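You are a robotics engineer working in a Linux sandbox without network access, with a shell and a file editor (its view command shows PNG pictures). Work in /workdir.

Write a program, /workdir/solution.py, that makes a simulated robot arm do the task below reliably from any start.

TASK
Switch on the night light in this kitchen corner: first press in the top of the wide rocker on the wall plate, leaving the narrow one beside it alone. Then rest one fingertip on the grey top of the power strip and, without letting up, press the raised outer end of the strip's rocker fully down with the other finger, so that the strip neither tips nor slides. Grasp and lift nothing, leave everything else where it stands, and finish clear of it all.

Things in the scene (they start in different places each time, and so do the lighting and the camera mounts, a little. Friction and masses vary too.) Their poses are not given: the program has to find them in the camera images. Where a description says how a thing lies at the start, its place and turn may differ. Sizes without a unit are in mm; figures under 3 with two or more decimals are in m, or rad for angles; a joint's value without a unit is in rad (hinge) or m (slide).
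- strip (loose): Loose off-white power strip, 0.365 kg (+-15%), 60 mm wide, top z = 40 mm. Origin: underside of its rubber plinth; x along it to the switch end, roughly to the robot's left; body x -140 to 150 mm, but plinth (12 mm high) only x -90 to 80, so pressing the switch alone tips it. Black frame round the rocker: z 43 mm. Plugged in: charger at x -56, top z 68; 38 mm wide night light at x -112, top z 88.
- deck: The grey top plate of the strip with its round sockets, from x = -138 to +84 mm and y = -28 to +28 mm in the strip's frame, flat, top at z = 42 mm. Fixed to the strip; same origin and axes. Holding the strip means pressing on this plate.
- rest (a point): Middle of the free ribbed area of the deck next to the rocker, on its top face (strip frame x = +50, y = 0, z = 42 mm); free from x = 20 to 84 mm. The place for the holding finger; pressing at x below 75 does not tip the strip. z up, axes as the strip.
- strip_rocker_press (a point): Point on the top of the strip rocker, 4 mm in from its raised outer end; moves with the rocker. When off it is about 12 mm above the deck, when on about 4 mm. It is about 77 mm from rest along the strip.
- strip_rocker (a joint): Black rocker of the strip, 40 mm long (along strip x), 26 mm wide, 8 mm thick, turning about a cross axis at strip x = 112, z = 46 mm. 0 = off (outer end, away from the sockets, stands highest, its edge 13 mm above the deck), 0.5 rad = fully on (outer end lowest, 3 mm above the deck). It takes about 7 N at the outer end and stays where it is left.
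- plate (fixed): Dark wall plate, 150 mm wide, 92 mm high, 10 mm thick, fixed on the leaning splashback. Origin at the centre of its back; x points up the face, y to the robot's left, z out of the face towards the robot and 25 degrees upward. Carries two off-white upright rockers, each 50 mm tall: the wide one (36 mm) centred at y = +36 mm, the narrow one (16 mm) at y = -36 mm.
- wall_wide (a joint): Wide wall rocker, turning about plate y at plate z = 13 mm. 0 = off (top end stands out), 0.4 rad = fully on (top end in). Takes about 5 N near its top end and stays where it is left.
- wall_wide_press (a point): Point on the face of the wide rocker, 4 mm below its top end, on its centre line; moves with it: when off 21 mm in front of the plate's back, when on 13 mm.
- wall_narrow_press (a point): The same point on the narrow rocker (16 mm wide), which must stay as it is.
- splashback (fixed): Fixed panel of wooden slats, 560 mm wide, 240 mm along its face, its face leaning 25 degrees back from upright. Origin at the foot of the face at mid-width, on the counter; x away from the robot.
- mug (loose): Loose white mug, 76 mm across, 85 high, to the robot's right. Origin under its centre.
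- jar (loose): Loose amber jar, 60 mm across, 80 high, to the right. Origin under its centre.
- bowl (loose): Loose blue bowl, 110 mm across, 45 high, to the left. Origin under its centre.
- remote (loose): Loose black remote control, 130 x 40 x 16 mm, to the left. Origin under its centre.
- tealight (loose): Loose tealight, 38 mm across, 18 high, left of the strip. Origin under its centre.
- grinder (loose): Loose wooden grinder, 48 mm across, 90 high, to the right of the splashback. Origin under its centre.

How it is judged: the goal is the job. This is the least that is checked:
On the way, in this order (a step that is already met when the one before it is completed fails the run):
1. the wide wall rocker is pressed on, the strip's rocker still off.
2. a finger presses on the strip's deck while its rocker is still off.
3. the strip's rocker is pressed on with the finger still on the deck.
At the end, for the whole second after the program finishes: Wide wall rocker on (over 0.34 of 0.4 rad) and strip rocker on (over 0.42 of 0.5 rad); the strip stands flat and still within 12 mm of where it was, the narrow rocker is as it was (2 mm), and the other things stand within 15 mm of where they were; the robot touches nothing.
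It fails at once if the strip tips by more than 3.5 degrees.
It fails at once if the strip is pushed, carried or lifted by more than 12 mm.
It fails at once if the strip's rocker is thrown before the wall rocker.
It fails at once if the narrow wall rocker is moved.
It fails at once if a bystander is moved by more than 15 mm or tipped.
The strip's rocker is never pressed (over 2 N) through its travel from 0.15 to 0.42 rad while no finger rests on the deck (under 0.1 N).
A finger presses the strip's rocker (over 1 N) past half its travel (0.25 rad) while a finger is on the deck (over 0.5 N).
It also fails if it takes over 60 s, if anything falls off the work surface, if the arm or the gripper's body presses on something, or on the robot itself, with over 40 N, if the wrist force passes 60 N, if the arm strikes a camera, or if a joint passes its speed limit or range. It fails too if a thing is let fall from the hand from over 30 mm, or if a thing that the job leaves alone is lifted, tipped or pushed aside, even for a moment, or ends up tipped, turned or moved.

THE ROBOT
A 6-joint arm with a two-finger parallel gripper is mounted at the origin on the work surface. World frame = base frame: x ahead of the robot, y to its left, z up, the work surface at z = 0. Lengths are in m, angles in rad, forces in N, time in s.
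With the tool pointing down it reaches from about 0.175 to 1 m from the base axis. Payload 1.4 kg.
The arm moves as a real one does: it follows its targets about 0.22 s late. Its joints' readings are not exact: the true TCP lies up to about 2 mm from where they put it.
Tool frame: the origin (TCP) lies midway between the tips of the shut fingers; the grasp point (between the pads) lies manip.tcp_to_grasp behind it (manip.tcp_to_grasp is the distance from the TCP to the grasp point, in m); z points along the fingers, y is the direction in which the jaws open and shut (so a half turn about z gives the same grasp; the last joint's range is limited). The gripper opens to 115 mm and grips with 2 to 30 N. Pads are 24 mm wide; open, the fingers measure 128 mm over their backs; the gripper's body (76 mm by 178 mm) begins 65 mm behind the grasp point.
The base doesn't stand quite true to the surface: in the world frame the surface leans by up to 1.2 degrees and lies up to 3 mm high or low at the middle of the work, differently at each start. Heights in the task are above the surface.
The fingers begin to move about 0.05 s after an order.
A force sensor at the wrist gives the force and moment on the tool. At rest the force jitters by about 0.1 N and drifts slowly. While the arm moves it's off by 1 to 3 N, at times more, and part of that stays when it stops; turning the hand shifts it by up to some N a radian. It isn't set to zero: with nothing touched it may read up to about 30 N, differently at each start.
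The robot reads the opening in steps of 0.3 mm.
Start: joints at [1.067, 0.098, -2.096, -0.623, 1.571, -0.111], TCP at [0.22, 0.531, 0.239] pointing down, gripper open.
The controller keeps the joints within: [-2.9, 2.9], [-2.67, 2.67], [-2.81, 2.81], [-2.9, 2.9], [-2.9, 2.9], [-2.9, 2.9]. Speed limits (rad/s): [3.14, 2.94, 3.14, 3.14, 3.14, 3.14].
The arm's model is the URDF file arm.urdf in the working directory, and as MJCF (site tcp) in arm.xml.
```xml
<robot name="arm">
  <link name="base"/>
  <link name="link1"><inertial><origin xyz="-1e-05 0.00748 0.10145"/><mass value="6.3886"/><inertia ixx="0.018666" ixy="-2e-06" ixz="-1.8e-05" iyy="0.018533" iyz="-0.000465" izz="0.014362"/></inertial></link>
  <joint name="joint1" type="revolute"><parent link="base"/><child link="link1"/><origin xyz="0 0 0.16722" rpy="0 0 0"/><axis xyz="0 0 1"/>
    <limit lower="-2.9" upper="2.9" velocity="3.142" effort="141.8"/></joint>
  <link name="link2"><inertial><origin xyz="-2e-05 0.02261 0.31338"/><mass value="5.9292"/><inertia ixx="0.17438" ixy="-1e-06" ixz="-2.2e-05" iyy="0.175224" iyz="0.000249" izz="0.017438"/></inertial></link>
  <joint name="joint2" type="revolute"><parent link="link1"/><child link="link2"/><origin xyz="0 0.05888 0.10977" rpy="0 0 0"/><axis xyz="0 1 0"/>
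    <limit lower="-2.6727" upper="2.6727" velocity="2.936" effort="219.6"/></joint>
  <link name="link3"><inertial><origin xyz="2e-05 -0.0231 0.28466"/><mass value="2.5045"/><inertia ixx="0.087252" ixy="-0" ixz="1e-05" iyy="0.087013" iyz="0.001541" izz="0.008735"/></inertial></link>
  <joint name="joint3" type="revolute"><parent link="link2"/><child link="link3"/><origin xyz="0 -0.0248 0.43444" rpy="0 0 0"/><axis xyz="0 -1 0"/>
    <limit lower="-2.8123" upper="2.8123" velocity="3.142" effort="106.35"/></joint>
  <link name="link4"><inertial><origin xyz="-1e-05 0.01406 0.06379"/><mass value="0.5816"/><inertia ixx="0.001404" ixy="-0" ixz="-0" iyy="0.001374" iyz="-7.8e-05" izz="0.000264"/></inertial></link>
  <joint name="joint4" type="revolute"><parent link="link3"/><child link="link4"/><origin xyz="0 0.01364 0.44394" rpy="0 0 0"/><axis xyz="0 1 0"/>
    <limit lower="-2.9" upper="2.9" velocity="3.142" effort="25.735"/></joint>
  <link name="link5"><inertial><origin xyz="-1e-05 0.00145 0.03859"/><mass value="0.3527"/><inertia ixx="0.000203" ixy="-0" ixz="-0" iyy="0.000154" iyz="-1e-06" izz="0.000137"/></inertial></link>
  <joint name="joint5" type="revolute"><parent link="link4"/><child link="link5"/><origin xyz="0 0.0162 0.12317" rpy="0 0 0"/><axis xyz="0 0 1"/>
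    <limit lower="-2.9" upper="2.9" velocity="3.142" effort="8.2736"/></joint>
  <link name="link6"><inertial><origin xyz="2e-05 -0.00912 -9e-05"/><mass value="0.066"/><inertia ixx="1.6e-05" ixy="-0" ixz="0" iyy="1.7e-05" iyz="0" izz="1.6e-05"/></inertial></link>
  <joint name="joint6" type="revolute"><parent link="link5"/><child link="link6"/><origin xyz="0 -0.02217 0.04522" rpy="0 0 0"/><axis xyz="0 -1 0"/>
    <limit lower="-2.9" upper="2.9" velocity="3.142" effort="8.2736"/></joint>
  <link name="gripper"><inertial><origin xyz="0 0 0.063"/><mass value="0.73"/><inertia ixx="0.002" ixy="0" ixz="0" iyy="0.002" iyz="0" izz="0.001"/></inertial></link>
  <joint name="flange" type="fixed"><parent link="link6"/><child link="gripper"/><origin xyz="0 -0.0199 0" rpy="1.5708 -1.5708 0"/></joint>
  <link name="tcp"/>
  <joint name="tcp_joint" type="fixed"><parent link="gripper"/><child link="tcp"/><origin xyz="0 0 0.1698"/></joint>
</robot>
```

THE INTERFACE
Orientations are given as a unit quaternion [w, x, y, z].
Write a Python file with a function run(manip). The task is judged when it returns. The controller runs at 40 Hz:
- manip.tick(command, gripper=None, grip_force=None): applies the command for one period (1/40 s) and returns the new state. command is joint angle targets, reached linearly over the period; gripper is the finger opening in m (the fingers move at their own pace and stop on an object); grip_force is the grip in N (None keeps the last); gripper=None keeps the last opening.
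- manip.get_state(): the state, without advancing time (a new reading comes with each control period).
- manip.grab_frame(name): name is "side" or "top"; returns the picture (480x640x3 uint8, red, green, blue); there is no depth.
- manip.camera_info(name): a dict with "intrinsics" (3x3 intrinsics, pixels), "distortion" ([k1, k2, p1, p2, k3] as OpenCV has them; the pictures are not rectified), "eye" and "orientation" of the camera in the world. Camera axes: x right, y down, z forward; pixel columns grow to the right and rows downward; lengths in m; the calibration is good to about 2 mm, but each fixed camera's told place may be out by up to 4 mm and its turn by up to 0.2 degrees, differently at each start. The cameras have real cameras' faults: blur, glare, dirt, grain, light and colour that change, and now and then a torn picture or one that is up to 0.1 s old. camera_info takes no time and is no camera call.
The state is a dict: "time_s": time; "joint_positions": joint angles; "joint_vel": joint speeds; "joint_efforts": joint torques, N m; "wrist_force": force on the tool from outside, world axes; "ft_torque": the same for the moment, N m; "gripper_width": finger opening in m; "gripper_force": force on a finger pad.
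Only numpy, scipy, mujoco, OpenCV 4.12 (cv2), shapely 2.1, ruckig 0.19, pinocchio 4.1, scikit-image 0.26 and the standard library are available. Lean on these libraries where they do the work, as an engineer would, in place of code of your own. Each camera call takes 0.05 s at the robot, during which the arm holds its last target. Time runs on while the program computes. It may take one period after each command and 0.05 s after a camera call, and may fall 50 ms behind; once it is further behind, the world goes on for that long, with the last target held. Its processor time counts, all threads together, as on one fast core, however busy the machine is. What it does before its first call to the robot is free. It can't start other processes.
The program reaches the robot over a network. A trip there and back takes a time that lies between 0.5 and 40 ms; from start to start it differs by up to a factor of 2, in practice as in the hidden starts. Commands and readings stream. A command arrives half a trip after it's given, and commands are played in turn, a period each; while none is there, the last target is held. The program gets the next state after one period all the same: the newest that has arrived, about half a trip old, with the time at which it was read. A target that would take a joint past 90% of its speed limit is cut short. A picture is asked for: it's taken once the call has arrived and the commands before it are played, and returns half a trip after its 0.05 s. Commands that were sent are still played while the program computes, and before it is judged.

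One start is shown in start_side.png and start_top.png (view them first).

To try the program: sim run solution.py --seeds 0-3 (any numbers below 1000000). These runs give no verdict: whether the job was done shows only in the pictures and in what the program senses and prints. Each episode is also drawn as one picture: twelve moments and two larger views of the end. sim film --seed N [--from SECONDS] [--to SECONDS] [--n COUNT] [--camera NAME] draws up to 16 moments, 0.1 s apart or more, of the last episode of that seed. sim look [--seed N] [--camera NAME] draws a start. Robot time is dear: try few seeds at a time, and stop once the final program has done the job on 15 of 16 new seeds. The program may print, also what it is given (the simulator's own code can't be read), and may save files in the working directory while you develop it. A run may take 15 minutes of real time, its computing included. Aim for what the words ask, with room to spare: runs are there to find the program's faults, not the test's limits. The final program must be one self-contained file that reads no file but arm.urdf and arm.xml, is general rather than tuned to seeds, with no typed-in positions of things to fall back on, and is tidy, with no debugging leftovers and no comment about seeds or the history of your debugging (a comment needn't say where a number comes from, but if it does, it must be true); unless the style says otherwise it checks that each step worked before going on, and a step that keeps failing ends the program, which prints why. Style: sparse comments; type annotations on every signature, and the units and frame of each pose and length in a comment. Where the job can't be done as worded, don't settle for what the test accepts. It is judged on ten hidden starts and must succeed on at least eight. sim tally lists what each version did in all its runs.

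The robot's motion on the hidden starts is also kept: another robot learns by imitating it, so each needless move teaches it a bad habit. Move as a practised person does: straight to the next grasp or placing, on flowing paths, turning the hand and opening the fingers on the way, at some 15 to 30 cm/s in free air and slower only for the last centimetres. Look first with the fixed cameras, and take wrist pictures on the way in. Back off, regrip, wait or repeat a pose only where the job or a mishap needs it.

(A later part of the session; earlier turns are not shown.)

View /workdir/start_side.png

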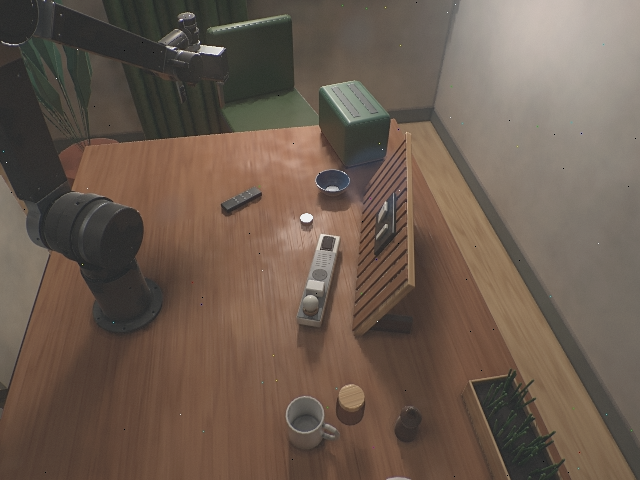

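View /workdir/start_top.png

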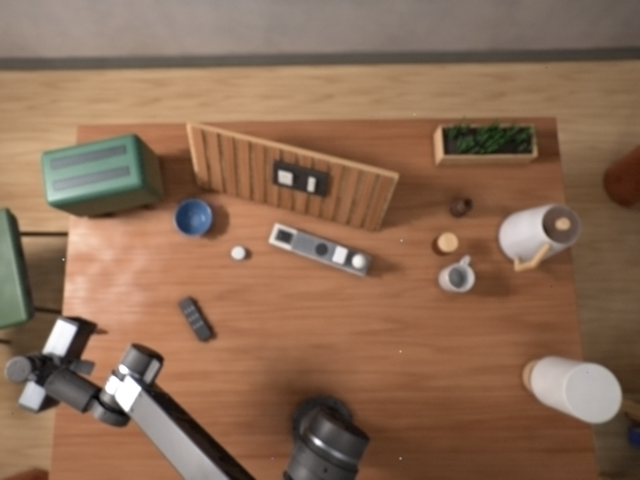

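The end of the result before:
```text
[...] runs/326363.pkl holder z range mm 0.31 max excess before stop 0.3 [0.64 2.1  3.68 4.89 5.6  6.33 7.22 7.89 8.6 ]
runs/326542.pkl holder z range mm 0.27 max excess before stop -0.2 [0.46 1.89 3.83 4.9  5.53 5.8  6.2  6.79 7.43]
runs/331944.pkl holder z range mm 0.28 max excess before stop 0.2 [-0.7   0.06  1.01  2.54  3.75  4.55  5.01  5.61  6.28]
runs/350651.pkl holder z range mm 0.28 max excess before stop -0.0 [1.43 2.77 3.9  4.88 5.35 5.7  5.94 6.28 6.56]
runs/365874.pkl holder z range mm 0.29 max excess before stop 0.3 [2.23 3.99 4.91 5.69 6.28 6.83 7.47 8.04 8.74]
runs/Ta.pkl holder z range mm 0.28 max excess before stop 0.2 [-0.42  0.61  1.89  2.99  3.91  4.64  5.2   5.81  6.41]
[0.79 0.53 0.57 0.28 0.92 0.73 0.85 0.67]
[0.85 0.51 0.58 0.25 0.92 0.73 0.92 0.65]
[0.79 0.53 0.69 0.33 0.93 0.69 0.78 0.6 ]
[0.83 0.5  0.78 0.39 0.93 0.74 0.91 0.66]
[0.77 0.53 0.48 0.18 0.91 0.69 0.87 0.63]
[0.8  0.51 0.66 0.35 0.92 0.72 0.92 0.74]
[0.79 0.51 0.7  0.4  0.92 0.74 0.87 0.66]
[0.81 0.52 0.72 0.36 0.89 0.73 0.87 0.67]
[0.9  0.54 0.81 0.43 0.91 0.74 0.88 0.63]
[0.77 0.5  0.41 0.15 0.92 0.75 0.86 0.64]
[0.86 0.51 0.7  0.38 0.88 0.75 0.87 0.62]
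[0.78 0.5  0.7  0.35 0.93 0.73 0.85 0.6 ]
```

```bash
cd /workdir; awk 'length>120{print FILENAME": "FNR": "length}' solution.py; cat solution.py
```

```text
solution.py: 396: 122
solution.py: 543: 126
"""Switch on the night light: press the wide wall rocker, then hold the power strip and press its rocker."""
from __future__ import annotations

from collections import deque
from dataclasses import dataclass
from typing import Any, Callable

import cv2
import mujoco
import numpy as np
import ruckig
from scipy.interpolate import BPoly
from scipy.optimize import least_squares
from scipy.spatial.transform import Rotation, Slerp

Array = np.ndarray
UP = np.array([0.0, 0.0, 1.0])
PERIOD = 1 / 40  # s
ATTEMPTS = 3
SUPERSAMPLE = 4

LEAN = np.radians(25.0)  # of the wall plate, back from upright
DECK_HEIGHT = 0.042  # m above the counter
FINGER_THICKNESS = 0.005  # m at the tip, along tool y
FINGER_HALF_WIDTH = 0.010  # m at the tip, along tool x
FLANGE = np.array([0.0, 0.0, -0.1698])  # m, tool frame; the wrist moment is taken about it
JOINT_STIFFNESS = np.array([2500.0, 2770.0, 2000.0, 320.0, 280.0, 300.0])  # N m/rad, roughly

TOUCH_FORCE = 1.5  # N
PRESS_LIMIT = 22.0  # N, on a rocker
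HOLD_FORCE = 16.0  # N, on the deck
WALL_HAND_TILT = np.radians(30.0)  # from straight down; keeps the gripper's body off the wall
WALL_LEVER = 0.016  # m, up the plate from the rocker's axis to the fingertips
STRIP_LEVER = 0.0135  # m, along the strip from the rocker's axis to the pressing finger's inner edge
STRIP_OPENING = 0.080  # m
LANDING_TILT = 0.2  # rad; the pressing finger clears the rocker when the other one lands
LANDING_SPEED = 0.0065  # m/s; the arm is stiff and stops late


class Failure(Exception):
    """A step did not work; the message says why."""


@dataclass
class Pose:
    position: Array  # m, world
    rotation: Rotation  # own frame to world

    def point(self, local: Array) -> Array:
        """The world position (m) of a point given in m in this frame."""
        return self.position + self.rotation.apply(local)


@dataclass
class Face:
    corners: Array  # m, thing's frame
    grey: float  # rough brightness, 0 to 1
    normal: Array | None = None  # thing's frame; None: seen from everywhere


@dataclass
class Shape:
    name: str
    faces: list[Face]  # back to front
    backdrop: int  # how many of the first faces are the wood round the thing
    tilt: Array  # rotation from the thing's frame to the world at zero yaw
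    heights: tuple[float, float]  # m, range of world z in which the origin is sought

    def axes(self, yaw: float) -> Array:
        return Rotation.from_rotvec(yaw * UP).as_matrix() @ self.tilt


def rectangle(x0: float, x1: float, y0: float, y1: float, z: float, grey: float) -> Face:
    """Bounds in mm, thing's frame."""
    return Face(np.array([[x0, y0, z], [x1, y0, z], [x1, y1, z], [x0, y1, z]]) / 1000, grey)


def disc(x: float, z: float, radius: float, grey: float) -> Face:
    """Centre and radius in mm, thing's frame."""
    a = np.linspace(0, 2 * np.pi, 20, endpoint=False)
    return Face(np.c_[x + radius * np.cos(a), radius * np.sin(a), np.full_like(a, z)] / 1000, grey)


def box(centre: tuple, size: tuple, grey: float, pitch: float = 0.0) -> list[Face]:
    """Four sides and the top. Centre and size in mm, thing's frame; pitch in rad about y."""
    turn = Rotation.from_euler("y", pitch).as_matrix()
    faces = []
    for axis, sign in ((0, -1), (0, 1), (1, -1), (1, 1), (2, 1)):
        unit = np.roll(np.array([[sign, -1, -1], [sign, 1, -1], [sign, 1, 1], [sign, -1, 1]]), axis, 1)
        corners = (unit * np.array(size) / 2 @ turn.T + centre) / 1000
        faces.append(Face(corners, grey, sign * turn[:, axis]))
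    return faces


def surround(x0: float, x1: float, y: float, z: float) -> list[Face]:
    """Patches of the wood round an outline (mm, thing's frame), each free to take its own shade."""
    m, grey = 9, 0.3
    xs = np.linspace(x0 - m, x1 + m, 4)
    sides = [rectangle(a, b, 0, s * (y + m), z, grey) for a, b in zip(xs, xs[1:]) for s in (-1, 1)]
    return sides + [rectangle(x0 - m, x0 + m, -y, y, z, grey), rectangle(x1 - m, x1 + m, -y, y, z, grey)]


def strip_shape() -> Shape:
    """The strip, with its origin moved to the deck's level under the rocker's axis."""
    lamp = ((45, 19, 0.4), (52, 19, 0.4), (62, 18, 0.8), (69, 19, 0.9), (78, 17, 0.95), (84, 12, 0.95))
    wood = surround(-140, 150, 30, 12) + surround(-140, 150, 30, 40)
    faces = (wood + box((5, 0, 26), (290, 60, 28), 0.9)
             + [rectangle(-138, -40, -28, 28, 42, 0.5), rectangle(-40, 84, -28, 28, 42, 0.55),
                disc(-2, 42, 19, 0.3), rectangle(88, 136, -17, 17, 43, 0.15)]
             + box((112, 0, 46), (40, 26, 8), 0.15, -0.25) + box((-56, 0, 55), (31, 42, 26), 0.95)
             + [disc(-112, *layer) for layer in lamp])
    faces = [Face(f.corners - (0.112, 0.0, DECK_HEIGHT), f.grey, f.normal) for f in faces]
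    return Shape("strip", faces, len(wood), Rotation.from_euler("z", np.pi / 2).as_matrix(), (DECK_HEIGHT, DECK_HEIGHT))


def plate_shape() -> Shape:
    wood = surround(-46, 46, 75, 0)
    faces = (wood + box((0, 0, 5), (92, 150, 10), 0.15)
             + box((0, 36, 13), (50, 36, 8), 0.9, -0.2) + box((0, -36, 13), (50, 16, 8), 0.9, -0.08))
    return Shape("wall plate", faces, len(wood), Rotation.from_euler("y", LEAN - np.pi / 2).as_matrix(), (0.08, 0.18))


class View:
    """A fixed camera and a denoised picture from it."""

    def __init__(self, info: dict, frames: list[Array], blur: float) -> None:
        self.eye = np.asarray(info["eye"], float)  # m, world
        self.axes = Rotation.from_quat(np.roll(info["orientation"], -1)).as_matrix()
        self.intrinsics = np.asarray(info["intrinsics"], float)
        self.distortion = np.asarray(info["distortion"], float)
        self.picture = cv2.GaussianBlur(np.median(frames, 0).astype(np.float32), (0, 0), 0.6)
        self.blue = np.ascontiguousarray(self.picture[..., 2])  # wood is dark in it
        self.blur = blur  # pixels

    def project(self, points: Array) -> Array:
        """World points (m) to pixels."""
        local = (points.reshape(-1, 3) - self.eye) @ self.axes
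        return cv2.projectPoints(local, np.zeros(3), np.zeros(3), self.intrinsics, self.distortion)[0][:, 0]


def outlines(shape: Shape, origin: Array, yaw: float, eye: Array,
             project: Callable[[Array], Array]) -> list[tuple[int, Array]]:
    """Number and pixel outline of each face turned to the eye. Origin and eye in m, world."""
    axes = shape.axes(yaw)
    local_eye = (eye - origin) @ axes
    seen = [i for i, f in enumerate(shape.faces) if f.normal is None or f.normal @ (local_eye - f.corners[0]) > 0]
    corners = [shape.faces[i].corners for i in seen]
    pixels = project(np.vstack(corners) @ axes.T + origin)
    return list(zip(seen, np.split(pixels, np.cumsum([len(c) for c in corners]))))


def paint(polygons: list[tuple[int, Array]], corner: Array, size: Array) -> Array:
    """Supersampled picture of face numbers + 1 in the pixel window (corner, size)."""
    labels = np.zeros(size[::-1] * SUPERSAMPLE, np.uint8)
    for i, pixels in polygons:
        fine = (pixels - corner + 0.5) * SUPERSAMPLE - 0.5
        cv2.fillConvexPoly(labels, np.round(fine * 16).astype(np.int32), i + 1, cv2.LINE_8, 4)
    return labels


def shade(labels: Array, colours: Array, blur: float) -> Array:
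    picture = np.take(colours.astype(np.float32), labels, axis=0)
    small = cv2.resize(picture, None, fx=1 / SUPERSAMPLE, fy=1 / SUPERSAMPLE, interpolation=cv2.INTER_AREA)
    return cv2.GaussianBlur(small, (0, 0), blur)


def window(polygons: list[tuple[int, Array]]) -> tuple[Array, Array]:
    pixels = np.vstack([p for _, p in polygons])
    corner = np.maximum(np.floor(pixels.min(0)).astype(int) - 2, 0)
    size = np.minimum(np.ceil(pixels.max(0)).astype(int) + 3, (640, 480)) - corner
    if size.min() < 8:
        raise Failure("a thing lies outside the picture")
    return corner, size


def greys(shape: Shape) -> Array:
    return np.array([0.3] + [f.grey for f in shape.faces])


def search(shape: Shape, view: View) -> tuple[Array, float, float]:
    """Template search over the counter in front of the robot. Returns origin (m, world), yaw, score."""
    cell, cells = 0.004, np.array([150, 250])
    centre = np.array([0.55, 0.0, np.mean(shape.heights)])
    index = np.indices(cells[::-1])[::-1].reshape(2, -1).T
    plan = centre + np.c_[(index - cells / 2) * cell, np.zeros(len(index))]
    lookup = view.project(plan).reshape(cells[1], cells[0], 2).astype(np.float32)
    flat = cv2.remap(view.blue, lookup, None, cv2.INTER_LINEAR, borderMode=cv2.BORDER_REPLICATE)
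    best = (centre, 0.0, -1.0)
    for yaw in np.radians(np.arange(-52, 53, 4)):
        turn = Rotation.from_rotvec(yaw * UP).as_matrix()[:2, :2]

        def onto_plan(points: Array) -> Array:
            rays = points - view.eye
            hits = view.eye + rays * (centre[2] - view.eye[2]) / rays[:, 2:]
            return (hits - centre)[:, :2] @ turn / cell

        polygons = outlines(shape, centre, yaw, view.eye, onto_plan)
        pixels = np.vstack([p for _, p in polygons])
        corner = np.round(pixels.min(0)).astype(int)
        template = shade(paint(polygons, corner, np.round(pixels.max(0)).astype(int) - corner + 1), greys(shape), 0.9)
        turned = cv2.warpAffine(flat, np.c_[turn, cells / 2 - turn @ cells / 2], tuple(cells),
                                flags=cv2.INTER_LINEAR | cv2.WARP_INVERSE_MAP, borderMode=cv2.BORDER_REFLECT)
        _, score, _, at = cv2.minMaxLoc(cv2.matchTemplate(turned, template, cv2.TM_CCOEFF_NORMED))
        if score > best[2]:
            best = (centre + np.r_[turn @ (at - corner - cells / 2) * cell, 0.0], yaw, score)
    return best


def search_nearby(shape: Shape, view: View, ends: Array, yaw: float) -> Array:
    """Template search for the origin (m, world) round the segment between two possible ones."""
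    middle = ends.mean(0)
    polygons = outlines(shape, middle, yaw, view.eye, view.project)
    corner, size = window(polygons)
    labels = paint(polygons, corner, size)
    tops = [i + 1 for i, f in enumerate(shape.faces) if i >= shape.backdrop and (f.normal is None or f.normal[2] > 0.5)]
    mask = np.isin(labels[SUPERSAMPLE // 2::SUPERSAMPLE, SUPERSAMPLE // 2::SUPERSAMPLE], tops).astype(np.uint8)
    pixel = view.project(middle)[0]
    reach = np.abs(view.project(ends) - pixel).max(0).astype(int) + 9
    area = cv2.getRectSubPix(view.blue, tuple(size + 2 * reach), tuple(corner + (size - 1) / 2))
    scores = cv2.matchTemplate(area, shade(labels, greys(shape), view.blur), cv2.TM_CCOEFF_NORMED, mask=mask)
    at = cv2.minMaxLoc(np.nan_to_num(scores, posinf=0.0))[3]
    sight = view.axes @ np.r_[cv2.undistortPoints(pixel + at - reach, view.intrinsics, view.distortion).ravel(), 1.0]
    line = np.linspace(*ends, 50)
    options = [at_height(view.eye, view.eye + sight, end[2]) for end in line]
    return options[np.argmin(np.linalg.norm(options - line, axis=1))]


def refine(shape: Shape, view: View, origin: Array, yaw: float) -> tuple[Array, float, float]:
    """Fit x, y and yaw so that the shape, each face in its own colour, renders like the picture.

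    Origin in m, world. Returns it with the yaw and the share of the picture's variance explained.
    """
    pose = np.r_[origin[:2], yaw]
    steps = np.diag([0.001, 0.001, 0.01])
    count = len(shape.faces) + 1

    def polygons_at(p: Array) -> list[tuple[int, Array]]:
        return outlines(shape, np.r_[p[:2], origin[2]], p[2], view.eye, view.project)

    for _ in range(8):
        polygons = polygons_at(pose)
        (u, v), (w, h) = corner, size = window(polygons)
        labels = paint(polygons, corner, size)
        pixel = np.arange(h * w).reshape(h, w).repeat(SUPERSAMPLE, 0).repeat(SUPERSAMPLE, 1)
        cover = np.bincount((pixel * count + labels).ravel(), minlength=h * w * count) / SUPERSAMPLE**2
        cover = cv2.GaussianBlur(cover.reshape(h, w, count).astype(np.float32), (0, 0), view.blur)
        inside = cover[..., 0] < 0.3
        cover, seen = cover[inside], view.picture[v:v + h, u:u + w][inside]
        seen = seen - seen.mean(0)
        unmix = np.linalg.solve(cover.T @ cover + 0.01 * np.eye(count), cover.T)
        colours = unmix @ seen
        error = seen - cover @ colours
        slopes = np.hstack([(shade(paint(polygons_at(pose + s), corner, size), colours, view.blur)
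                             - shade(paint(polygons_at(pose - s), corner, size), colours, view.blur))[inside] / 2
                            for s in steps])
        slopes -= cover @ (unmix @ slopes)
        squares = (error**2).sum(1, keepdims=True)
        weight = (1 + squares / (4 * np.median(squares) + 1e-6)) ** -0.5
        design = (slopes * weight).reshape(-1, 3, 3).transpose(0, 2, 1).reshape(-1, 3)
        move = np.linalg.lstsq(design, (error * weight).ravel(), rcond=None)[0]
        pose = pose + steps @ np.clip(1.4 * move, -4, 4)
        if np.abs(move).max() < 0.15:
            break
    return np.r_[pose[:2], origin[2]], pose[2], 1 - squares.sum() / ((seen**2).sum() + 1e-6)


def at_height(eye: Array, point: Array, height: float) -> Array:
    """Where the sight line through a point has a given z. All in m, world."""
    return eye + (point - eye) * (height - eye[2]) / (point[2] - eye[2])


def sight_thing(shape: Shape, top: View, side: View) -> tuple[list[Array], float]:
    """For each camera a point (m, world) on its sight line to the shape's origin, and the shape's yaw."""
    origin, yaw, score = search(shape, top)
    origin, yaw, _ = refine(shape, top, origin, yaw)
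    ends = np.array([at_height(top.eye, origin, z) for z in shape.heights])
    from_side, side_yaw, side_fit = refine(shape, side, search_nearby(shape, side, ends, yaw), yaw)
    from_top, yaw, fit = refine(shape, top, at_height(top.eye, origin, from_side[2]), yaw)
    if score < 0.55 or fit < 0.8 or side_fit < 0.55 or abs(yaw - side_yaw) > 0.15:
        raise Failure(f"the {shape.name} was not found in the pictures")
    return [from_top, from_side], (2 * yaw + side_yaw) / 3


def triangulate(views: list[View], sightings: list[list[Array]]) -> Array:
    """Origins of strip and plate (m, world), allowing for each camera's mounting error."""

    def residuals(x: Array) -> Array:
        origins, shifts = x.reshape(2, 2, 3)
        terms = [shifts.ravel() / 0.0025, [(origins[0, 2] - DECK_HEIGHT) / 0.0025]]
        for origin, points in zip(origins, sightings):
            for view, shift, point in zip(views, shifts, points):
                ray = (point - view.eye) / np.linalg.norm(point - view.eye)
                terms.append(np.cross(ray, origin - point - shift) / 0.001)
        return np.concatenate(terms)

    fit = least_squares(residuals, np.r_[sightings[0][0], sightings[1][0], np.zeros(6)], method="lm")
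    if fit.cost > 20:
        raise Failure("the two cameras disagree")
    return fit.x[:6].reshape(2, 3)


def locate(manip: Any) -> tuple[Pose, Pose]:
    """Poses (m, world) of the strip, with the origin of strip_shape, and of the wall plate."""
    shapes = (strip_shape(), plate_shape())
    for _ in range(ATTEMPTS):
        views = [View(manip.camera_info(name), [manip.grab_frame(name) for _ in range(3)], blur)
                 for name, blur in (("top", 1.6), ("side", 1.0))]
        try:
            sightings, yaws = zip(*(sight_thing(shape, *views) for shape in shapes))
            origins = triangulate(views, sightings)
        except Failure as failure:
            reason = failure
            continue
        strip, plate = (Pose(p, Rotation.from_matrix(s.axes(yaw))) for p, s, yaw in zip(origins, shapes, yaws))
        return strip, plate
    raise reason


class Arm:
    """Streams TCP poses (m, world) to the robot and senses the load on the tool."""

    def __init__(self, manip: Any) -> None:
        self.manip = manip
        self.model = mujoco.MjModel.from_xml_path("arm.xml")
        self.data = mujoco.MjData(self.model)
        self.state = manip.get_state()
        self.joints = np.array(self.state["joint_positions"])
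        self.target = self.pose = self.forward(self.joints)
        self.opening = float(self.state["gripper_width"])  # m
        self.load = np.zeros(6)  # N and N m about the TCP, world axes; its flex is fed forward
        self.readings = deque([self.read_wrist()], maxlen=3)
        self.free_readings = deque(self.readings, maxlen=8)

    def forward(self, joints: Array) -> Pose:
        self.data.qpos[:] = joints
        mujoco.mj_kinematics(self.model, self.data)
        return Pose(self.data.site_xpos[0].copy(), Rotation.from_matrix(self.data.site_xmat[0].reshape(3, 3)))

    def inverse(self, pose: Pose) -> tuple[Array, Array]:
        """Joint angles for a TCP pose (m, world), and the Jacobian there."""
        joints, jacobian = self.joints.copy(), np.zeros((6, 6))
        for _ in range(20):
            now = self.forward(joints)
            mujoco.mj_comPos(self.model, self.data)
            mujoco.mj_jacSite(self.model, self.data, jacobian[:3], jacobian[3:], 0)
            error = np.r_[pose.position - now.position, (pose.rotation * now.rotation.inv()).as_rotvec()]
            if np.abs(error).max() < 1e-6:
                return joints, jacobian
            joints += np.linalg.solve(jacobian, error)
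        raise Failure("a pose is out of reach")

    def read_wrist(self) -> Array:
        """Force (N) and moment (N m) at the flange in world axes, less the moment of the hand's weight."""
        hand = self.model.body("gripper")
        weight_moment = np.cross(self.pose.rotation.apply(hand.ipos), -9.81 * hand.mass * UP)
        return np.r_[self.state["wrist_force"], self.state["ft_torque"] - weight_moment]

    def step(self, target: Pose) -> None:
        self.joints, jacobian = self.inverse(target)
        self.target = target
        flex = jacobian.T @ self.load / JOINT_STIFFNESS
        self.state = self.manip.tick(self.joints - flex, gripper=self.opening, grip_force=30.0)
        self.pose = self.forward(self.state["joint_positions"])
        self.readings.append(self.read_wrist())
        if self.touch() < 0.1:
            self.free_readings.append(self.readings[-1])

    def touch(self) -> float:
        """Contact force (N) on both fingers together; the robot reports the mean per pad."""
        return 2 * self.state["gripper_force"]

    def wrench(self, local: Array) -> tuple[Array, Array]:
        """Contact force (N) and moment (N m) in world axes, about a point given in m in the tool frame."""
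        force, moment = np.split(np.mean(self.readings, 0) - np.mean(self.free_readings, 0), 2)
        return force, moment + np.cross(self.pose.rotation.apply(FLANGE - local), force)

    def glide(self, via: list[Array], goal: Pose, opening: float, end_speed: float = 0.0) -> None:
        """Move to goal on the Bezier curve with control points via (m, world), turning and opening on the way.

        Opening in m, end_speed in m/s.
        """
        curve = BPoly(np.array([self.target.position, *via, goal.position])[:, None], [0, 1])
        samples = np.linspace(0, 1, 400)
        lengths = np.r_[0, np.cumsum(np.linalg.norm(np.diff(curve(samples), axis=0), axis=1))]
        turn = Slerp([0, 1], Rotation.concatenate([self.target.rotation, goal.rotation]))
        plan, timing = ruckig.InputParameter(1), ruckig.Trajectory(1)
        plan.current_position, plan.target_position, plan.target_velocity = [0.0], [lengths[-1]], [end_speed]
        plan.max_velocity, plan.max_acceleration, plan.max_jerk = [0.28], [0.6], [3.0]
        ruckig.Ruckig(1).calculate(plan, timing)
        free_force = np.mean(self.free_readings, 0)[:3]
        for t in np.linspace(0, timing.duration, int(timing.duration / PERIOD) + 2)[1:]:
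            share = np.clip((t - 0.2) / (0.9 * timing.duration - 0.2), 0, 1)
            if t > 0.4:
                self.opening = opening
            self.load *= 0.8
            self.step(Pose(curve(np.interp(timing.at_time(t)[0][0], lengths, samples)), turn(share**2 * (3 - 2 * share))))
            if t > 0.7 and (self.touch() > 10 or np.linalg.norm(self.readings[-1][:3] - free_force) > 25):
                self.step(self.pose)
                raise Failure("the hand met something on its way")


class Stroke:
    """Follows a rocker's travel and force, to tell when it meets its end stop."""

    def __init__(self, least_travel: float, start: float | None) -> None:
        """Both in m along the press; start is the depth of first touch, if an earlier try found it."""
        self.least_travel, self.start = least_travel, start
        self.travel = self.force = 0.0  # m, N
        self.history: list[tuple[float, float]] = []

    def update(self, depth: float, force: float) -> None:
        """Depth in m along the press, from a fixed origin; force in N."""
        self.force = force
        if self.start is None and force > 3.0:
            self.start = depth
        if self.start is not None:
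            self.travel = depth - self.start
        if force > 3.0:
            self.history.append((self.travel, force))

    def bottomed(self) -> bool:
        """Far enough in, and the force has risen sharply over what it took to move the rocker."""
        if self.force > PRESS_LIMIT and self.travel > 1.2 * self.least_travel:
            return True
        moving = [force for travel, force in self.history if 0.0006 < self.travel - travel < 0.002]
        return (self.travel > self.least_travel and bool(moving) and self.travel - self.history[0][0] > 0.0015
                and self.force > np.median(moving) + 3.5)

    def ended(self) -> bool:
        return self.bottomed() or self.force > PRESS_LIMIT


def hand_rotation(pointing: Array, jaw_axis: Array) -> Rotation:
    """From the tool's z and y as unit vectors in the world."""
    return Rotation.from_matrix(np.c_[np.cross(jaw_axis, pointing), jaw_axis, pointing])


def press_wall_rocker(arm: Arm, plate: Pose) -> None:
    """Push the top of the wide rocker in with the leading edge of the shut fingertips."""
    up_face, left, normal = plate.rotation.as_matrix().T
    angle = LEAN + WALL_HAND_TILT  # between the fingers and the plate's face
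    rotation = hand_rotation(-normal * np.sin(angle) - up_face * np.cos(angle), -left)
    edge = rotation.apply([FINGER_HALF_WIDTH, 0.0, 0.0])
    lever, first_touch = WALL_LEVER, None
    for attempt in range(ATTEMPTS):
        contact = plate.point([lever, 0.036, 0.017 + 0.2 * lever]) - edge  # m, world, TCP at first touch
        via = arm.target.position + 0.02 * normal if attempt else contact + 0.12 * normal + 0.03 * UP
        arm.glide([via], Pose(contact + 0.010 * normal, rotation), opening=0.0, end_speed=0.015)
        stroke = Stroke(0.003, first_touch)
        depth = 0.0  # m, past the expected contact
        while not stroke.ended() and depth < 0.017:
            speed = 0.007 if stroke.history else 0.015  # m/s
            arm.step(Pose(arm.target.position - speed * PERIOD * normal, rotation))
            depth = (contact - arm.pose.position) @ normal
            stroke.update(depth, max(arm.touch(), arm.wrench(FLANGE)[0] @ normal))
        lead = (arm.pose.position - arm.target.position) @ normal  # m, by which the target runs ahead of the arm
        arm.target = Pose(arm.target.position + (lead + 0.001) * normal, rotation)
        if stroke.bottomed():
            print(f"wall rocker on after {1000 * stroke.travel:.1f} mm of travel")
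            return
        on_rocker = stroke.start is not None and stroke.start < 0.007
        lever += 0.009 if on_rocker else -0.009
        first_touch = stroke.start if on_rocker else None
    raise Failure("the wall rocker did not go in to its stop")


class Straddle:
    """The open hand over the strip, pivoting on the holding fingertip."""

    def __init__(self, arm: Arm, strip: Pose, lever: float) -> None:
        """Lever as STRIP_LEVER."""
        self.arm = arm
        self.along, self.across, _ = strip.rotation.as_matrix().T
        self.span = STRIP_OPENING + FINGER_THICKNESS  # m, between the fingertips' lowest edges
        self.holder = np.array([0.0, STRIP_OPENING / 2 + FINGER_THICKNESS, 0.0])  # m, tool frame
        self.presser = np.array([0.0, -STRIP_OPENING / 2, 0.0])  # m, tool frame
        self.rest = strip.point([lever - self.span, 0.0, 0.0])  # m, world, expected place on the deck
        self.pivot = self.rest + 0.007 * UP  # m, world, target of the holding fingertip
        self.tilt = LANDING_TILT  # rad, pressing finger up
        self.trim = np.zeros(3)  # N, world axes

    def target(self) -> Pose:
        sin, cos = np.sin(self.tilt), np.cos(self.tilt)
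        rotation = hand_rotation(sin * self.along - cos * UP, -cos * self.along - sin * UP)
        return Pose(self.pivot - rotation.apply(self.holder), rotation)

    def rise(self) -> float:
        """Height (m, world z) of the pressing fingertip over the holding one."""
        return self.arm.pose.rotation.apply(self.presser - self.holder)[2]

    def forces(self) -> tuple[float, float]:
        """Upward forces (N) on the holding and on the pressing finger."""
        force, moment = self.arm.wrench(self.holder)
        pressing = -moment @ self.across / self.span
        return force[2] - pressing, pressing

    def hold(self, gain: float) -> None:
        """One period of bearing straight down on the deck; gain (1/s) is that of the force feedback."""
        holding, pressing = self.forces()
        error = np.r_[-self.arm.wrench(self.holder)[0][:2], HOLD_FORCE - holding]
        self.trim = np.clip(self.trim + gain * PERIOD * error, -15.0, 15.0)
        target = self.target()
        forces = np.array([HOLD_FORCE * UP + self.trim, np.clip(pressing, 0.0, 9.0) * UP])
        levers = target.rotation.apply([self.holder, self.presser])
        self.arm.load = np.r_[forces.sum(0), np.cross(levers, forces).sum(0)]
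        self.arm.step(target)

    def land(self) -> None:
        """Lower the holding finger onto the deck and load it."""
        while self.arm.touch() < TOUCH_FORCE:
            if self.pivot[2] < self.rest[2] - 0.014:
                raise Failure("the holding finger found no deck")
            self.pivot[2] -= LANDING_SPEED * PERIOD
            self.arm.step(self.target())
        self.pivot[2] = self.arm.pose.point(self.holder)[2] + 0.0002
        for i in range(60):
            self.hold(gain=0.0 if i < 10 else 1.5)
            holding, pressing = self.forces()
            if i >= 10 and holding > 0.7 * HOLD_FORCE and pressing < 3.0:
                return
        raise Failure("the holding finger did not come to rest on the deck")

    def press(self, stroke: Stroke) -> None:
        """Tilt the pressing finger down until the rocker stops it, then take the load off that finger."""
        while not stroke.ended() and self.rise() > (0.006 if stroke.start is None else -0.001):
            holding, pressing = self.forces()
            if holding < 2.0:
                raise Failure("the holding finger came off the deck")
            self.tilt -= (0.08 if stroke.travel < 0.004 else 0.045) * PERIOD
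            self.hold(gain=1.5)
            stroke.update(-self.rise(), pressing)
        self.tilt = np.arcsin((self.rise() + 0.001) / self.span)
        for _ in range(3):
            self.hold(gain=0.0)


def press_strip_rocker(arm: Arm, strip: Pose, away: Array) -> None:
    """Hold the deck and press the rocker; away is the world direction in which the hand sets off."""
    lever, first_touch = STRIP_LEVER, None
    for attempt in range(ATTEMPTS):
        hand = Straddle(arm, strip, lever)
        goal = hand.target()
        via = [arm.target.position + 0.03 * UP] if attempt else [arm.target.position + 0.08 * away, goal.position + 0.10 * UP]
        arm.glide(via, goal, STRIP_OPENING, LANDING_SPEED)
        hand.land()
        stroke = Stroke(0.0048, first_touch)
        hand.press(stroke)
        if stroke.bottomed() and 0.0 < hand.rise() < 0.0085:
            print(f"strip rocker on after {1000 * stroke.travel:.1f} mm of travel")
            return
        too_near_axis = stroke.ended() and hand.rise() > 0.004
        lever += 0.006 if too_near_axis else -0.006
        first_touch = stroke.start
    raise Failure("the strip's rocker did not go down to its stop")


def run(manip: Any) -> None:
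    arm = Arm(manip)
    try:
        strip, plate = locate(manip)
        away = plate.rotation.apply(UP)
        try:
            press_wall_rocker(arm, plate)
            press_strip_rocker(arm, strip, away)
            away = UP
        finally:
            arm.glide([], Pose(arm.target.position + 0.08 * away, arm.target.rotation), arm.opening)
    except Failure as failure:
        print(f"stopped: {failure}")
```

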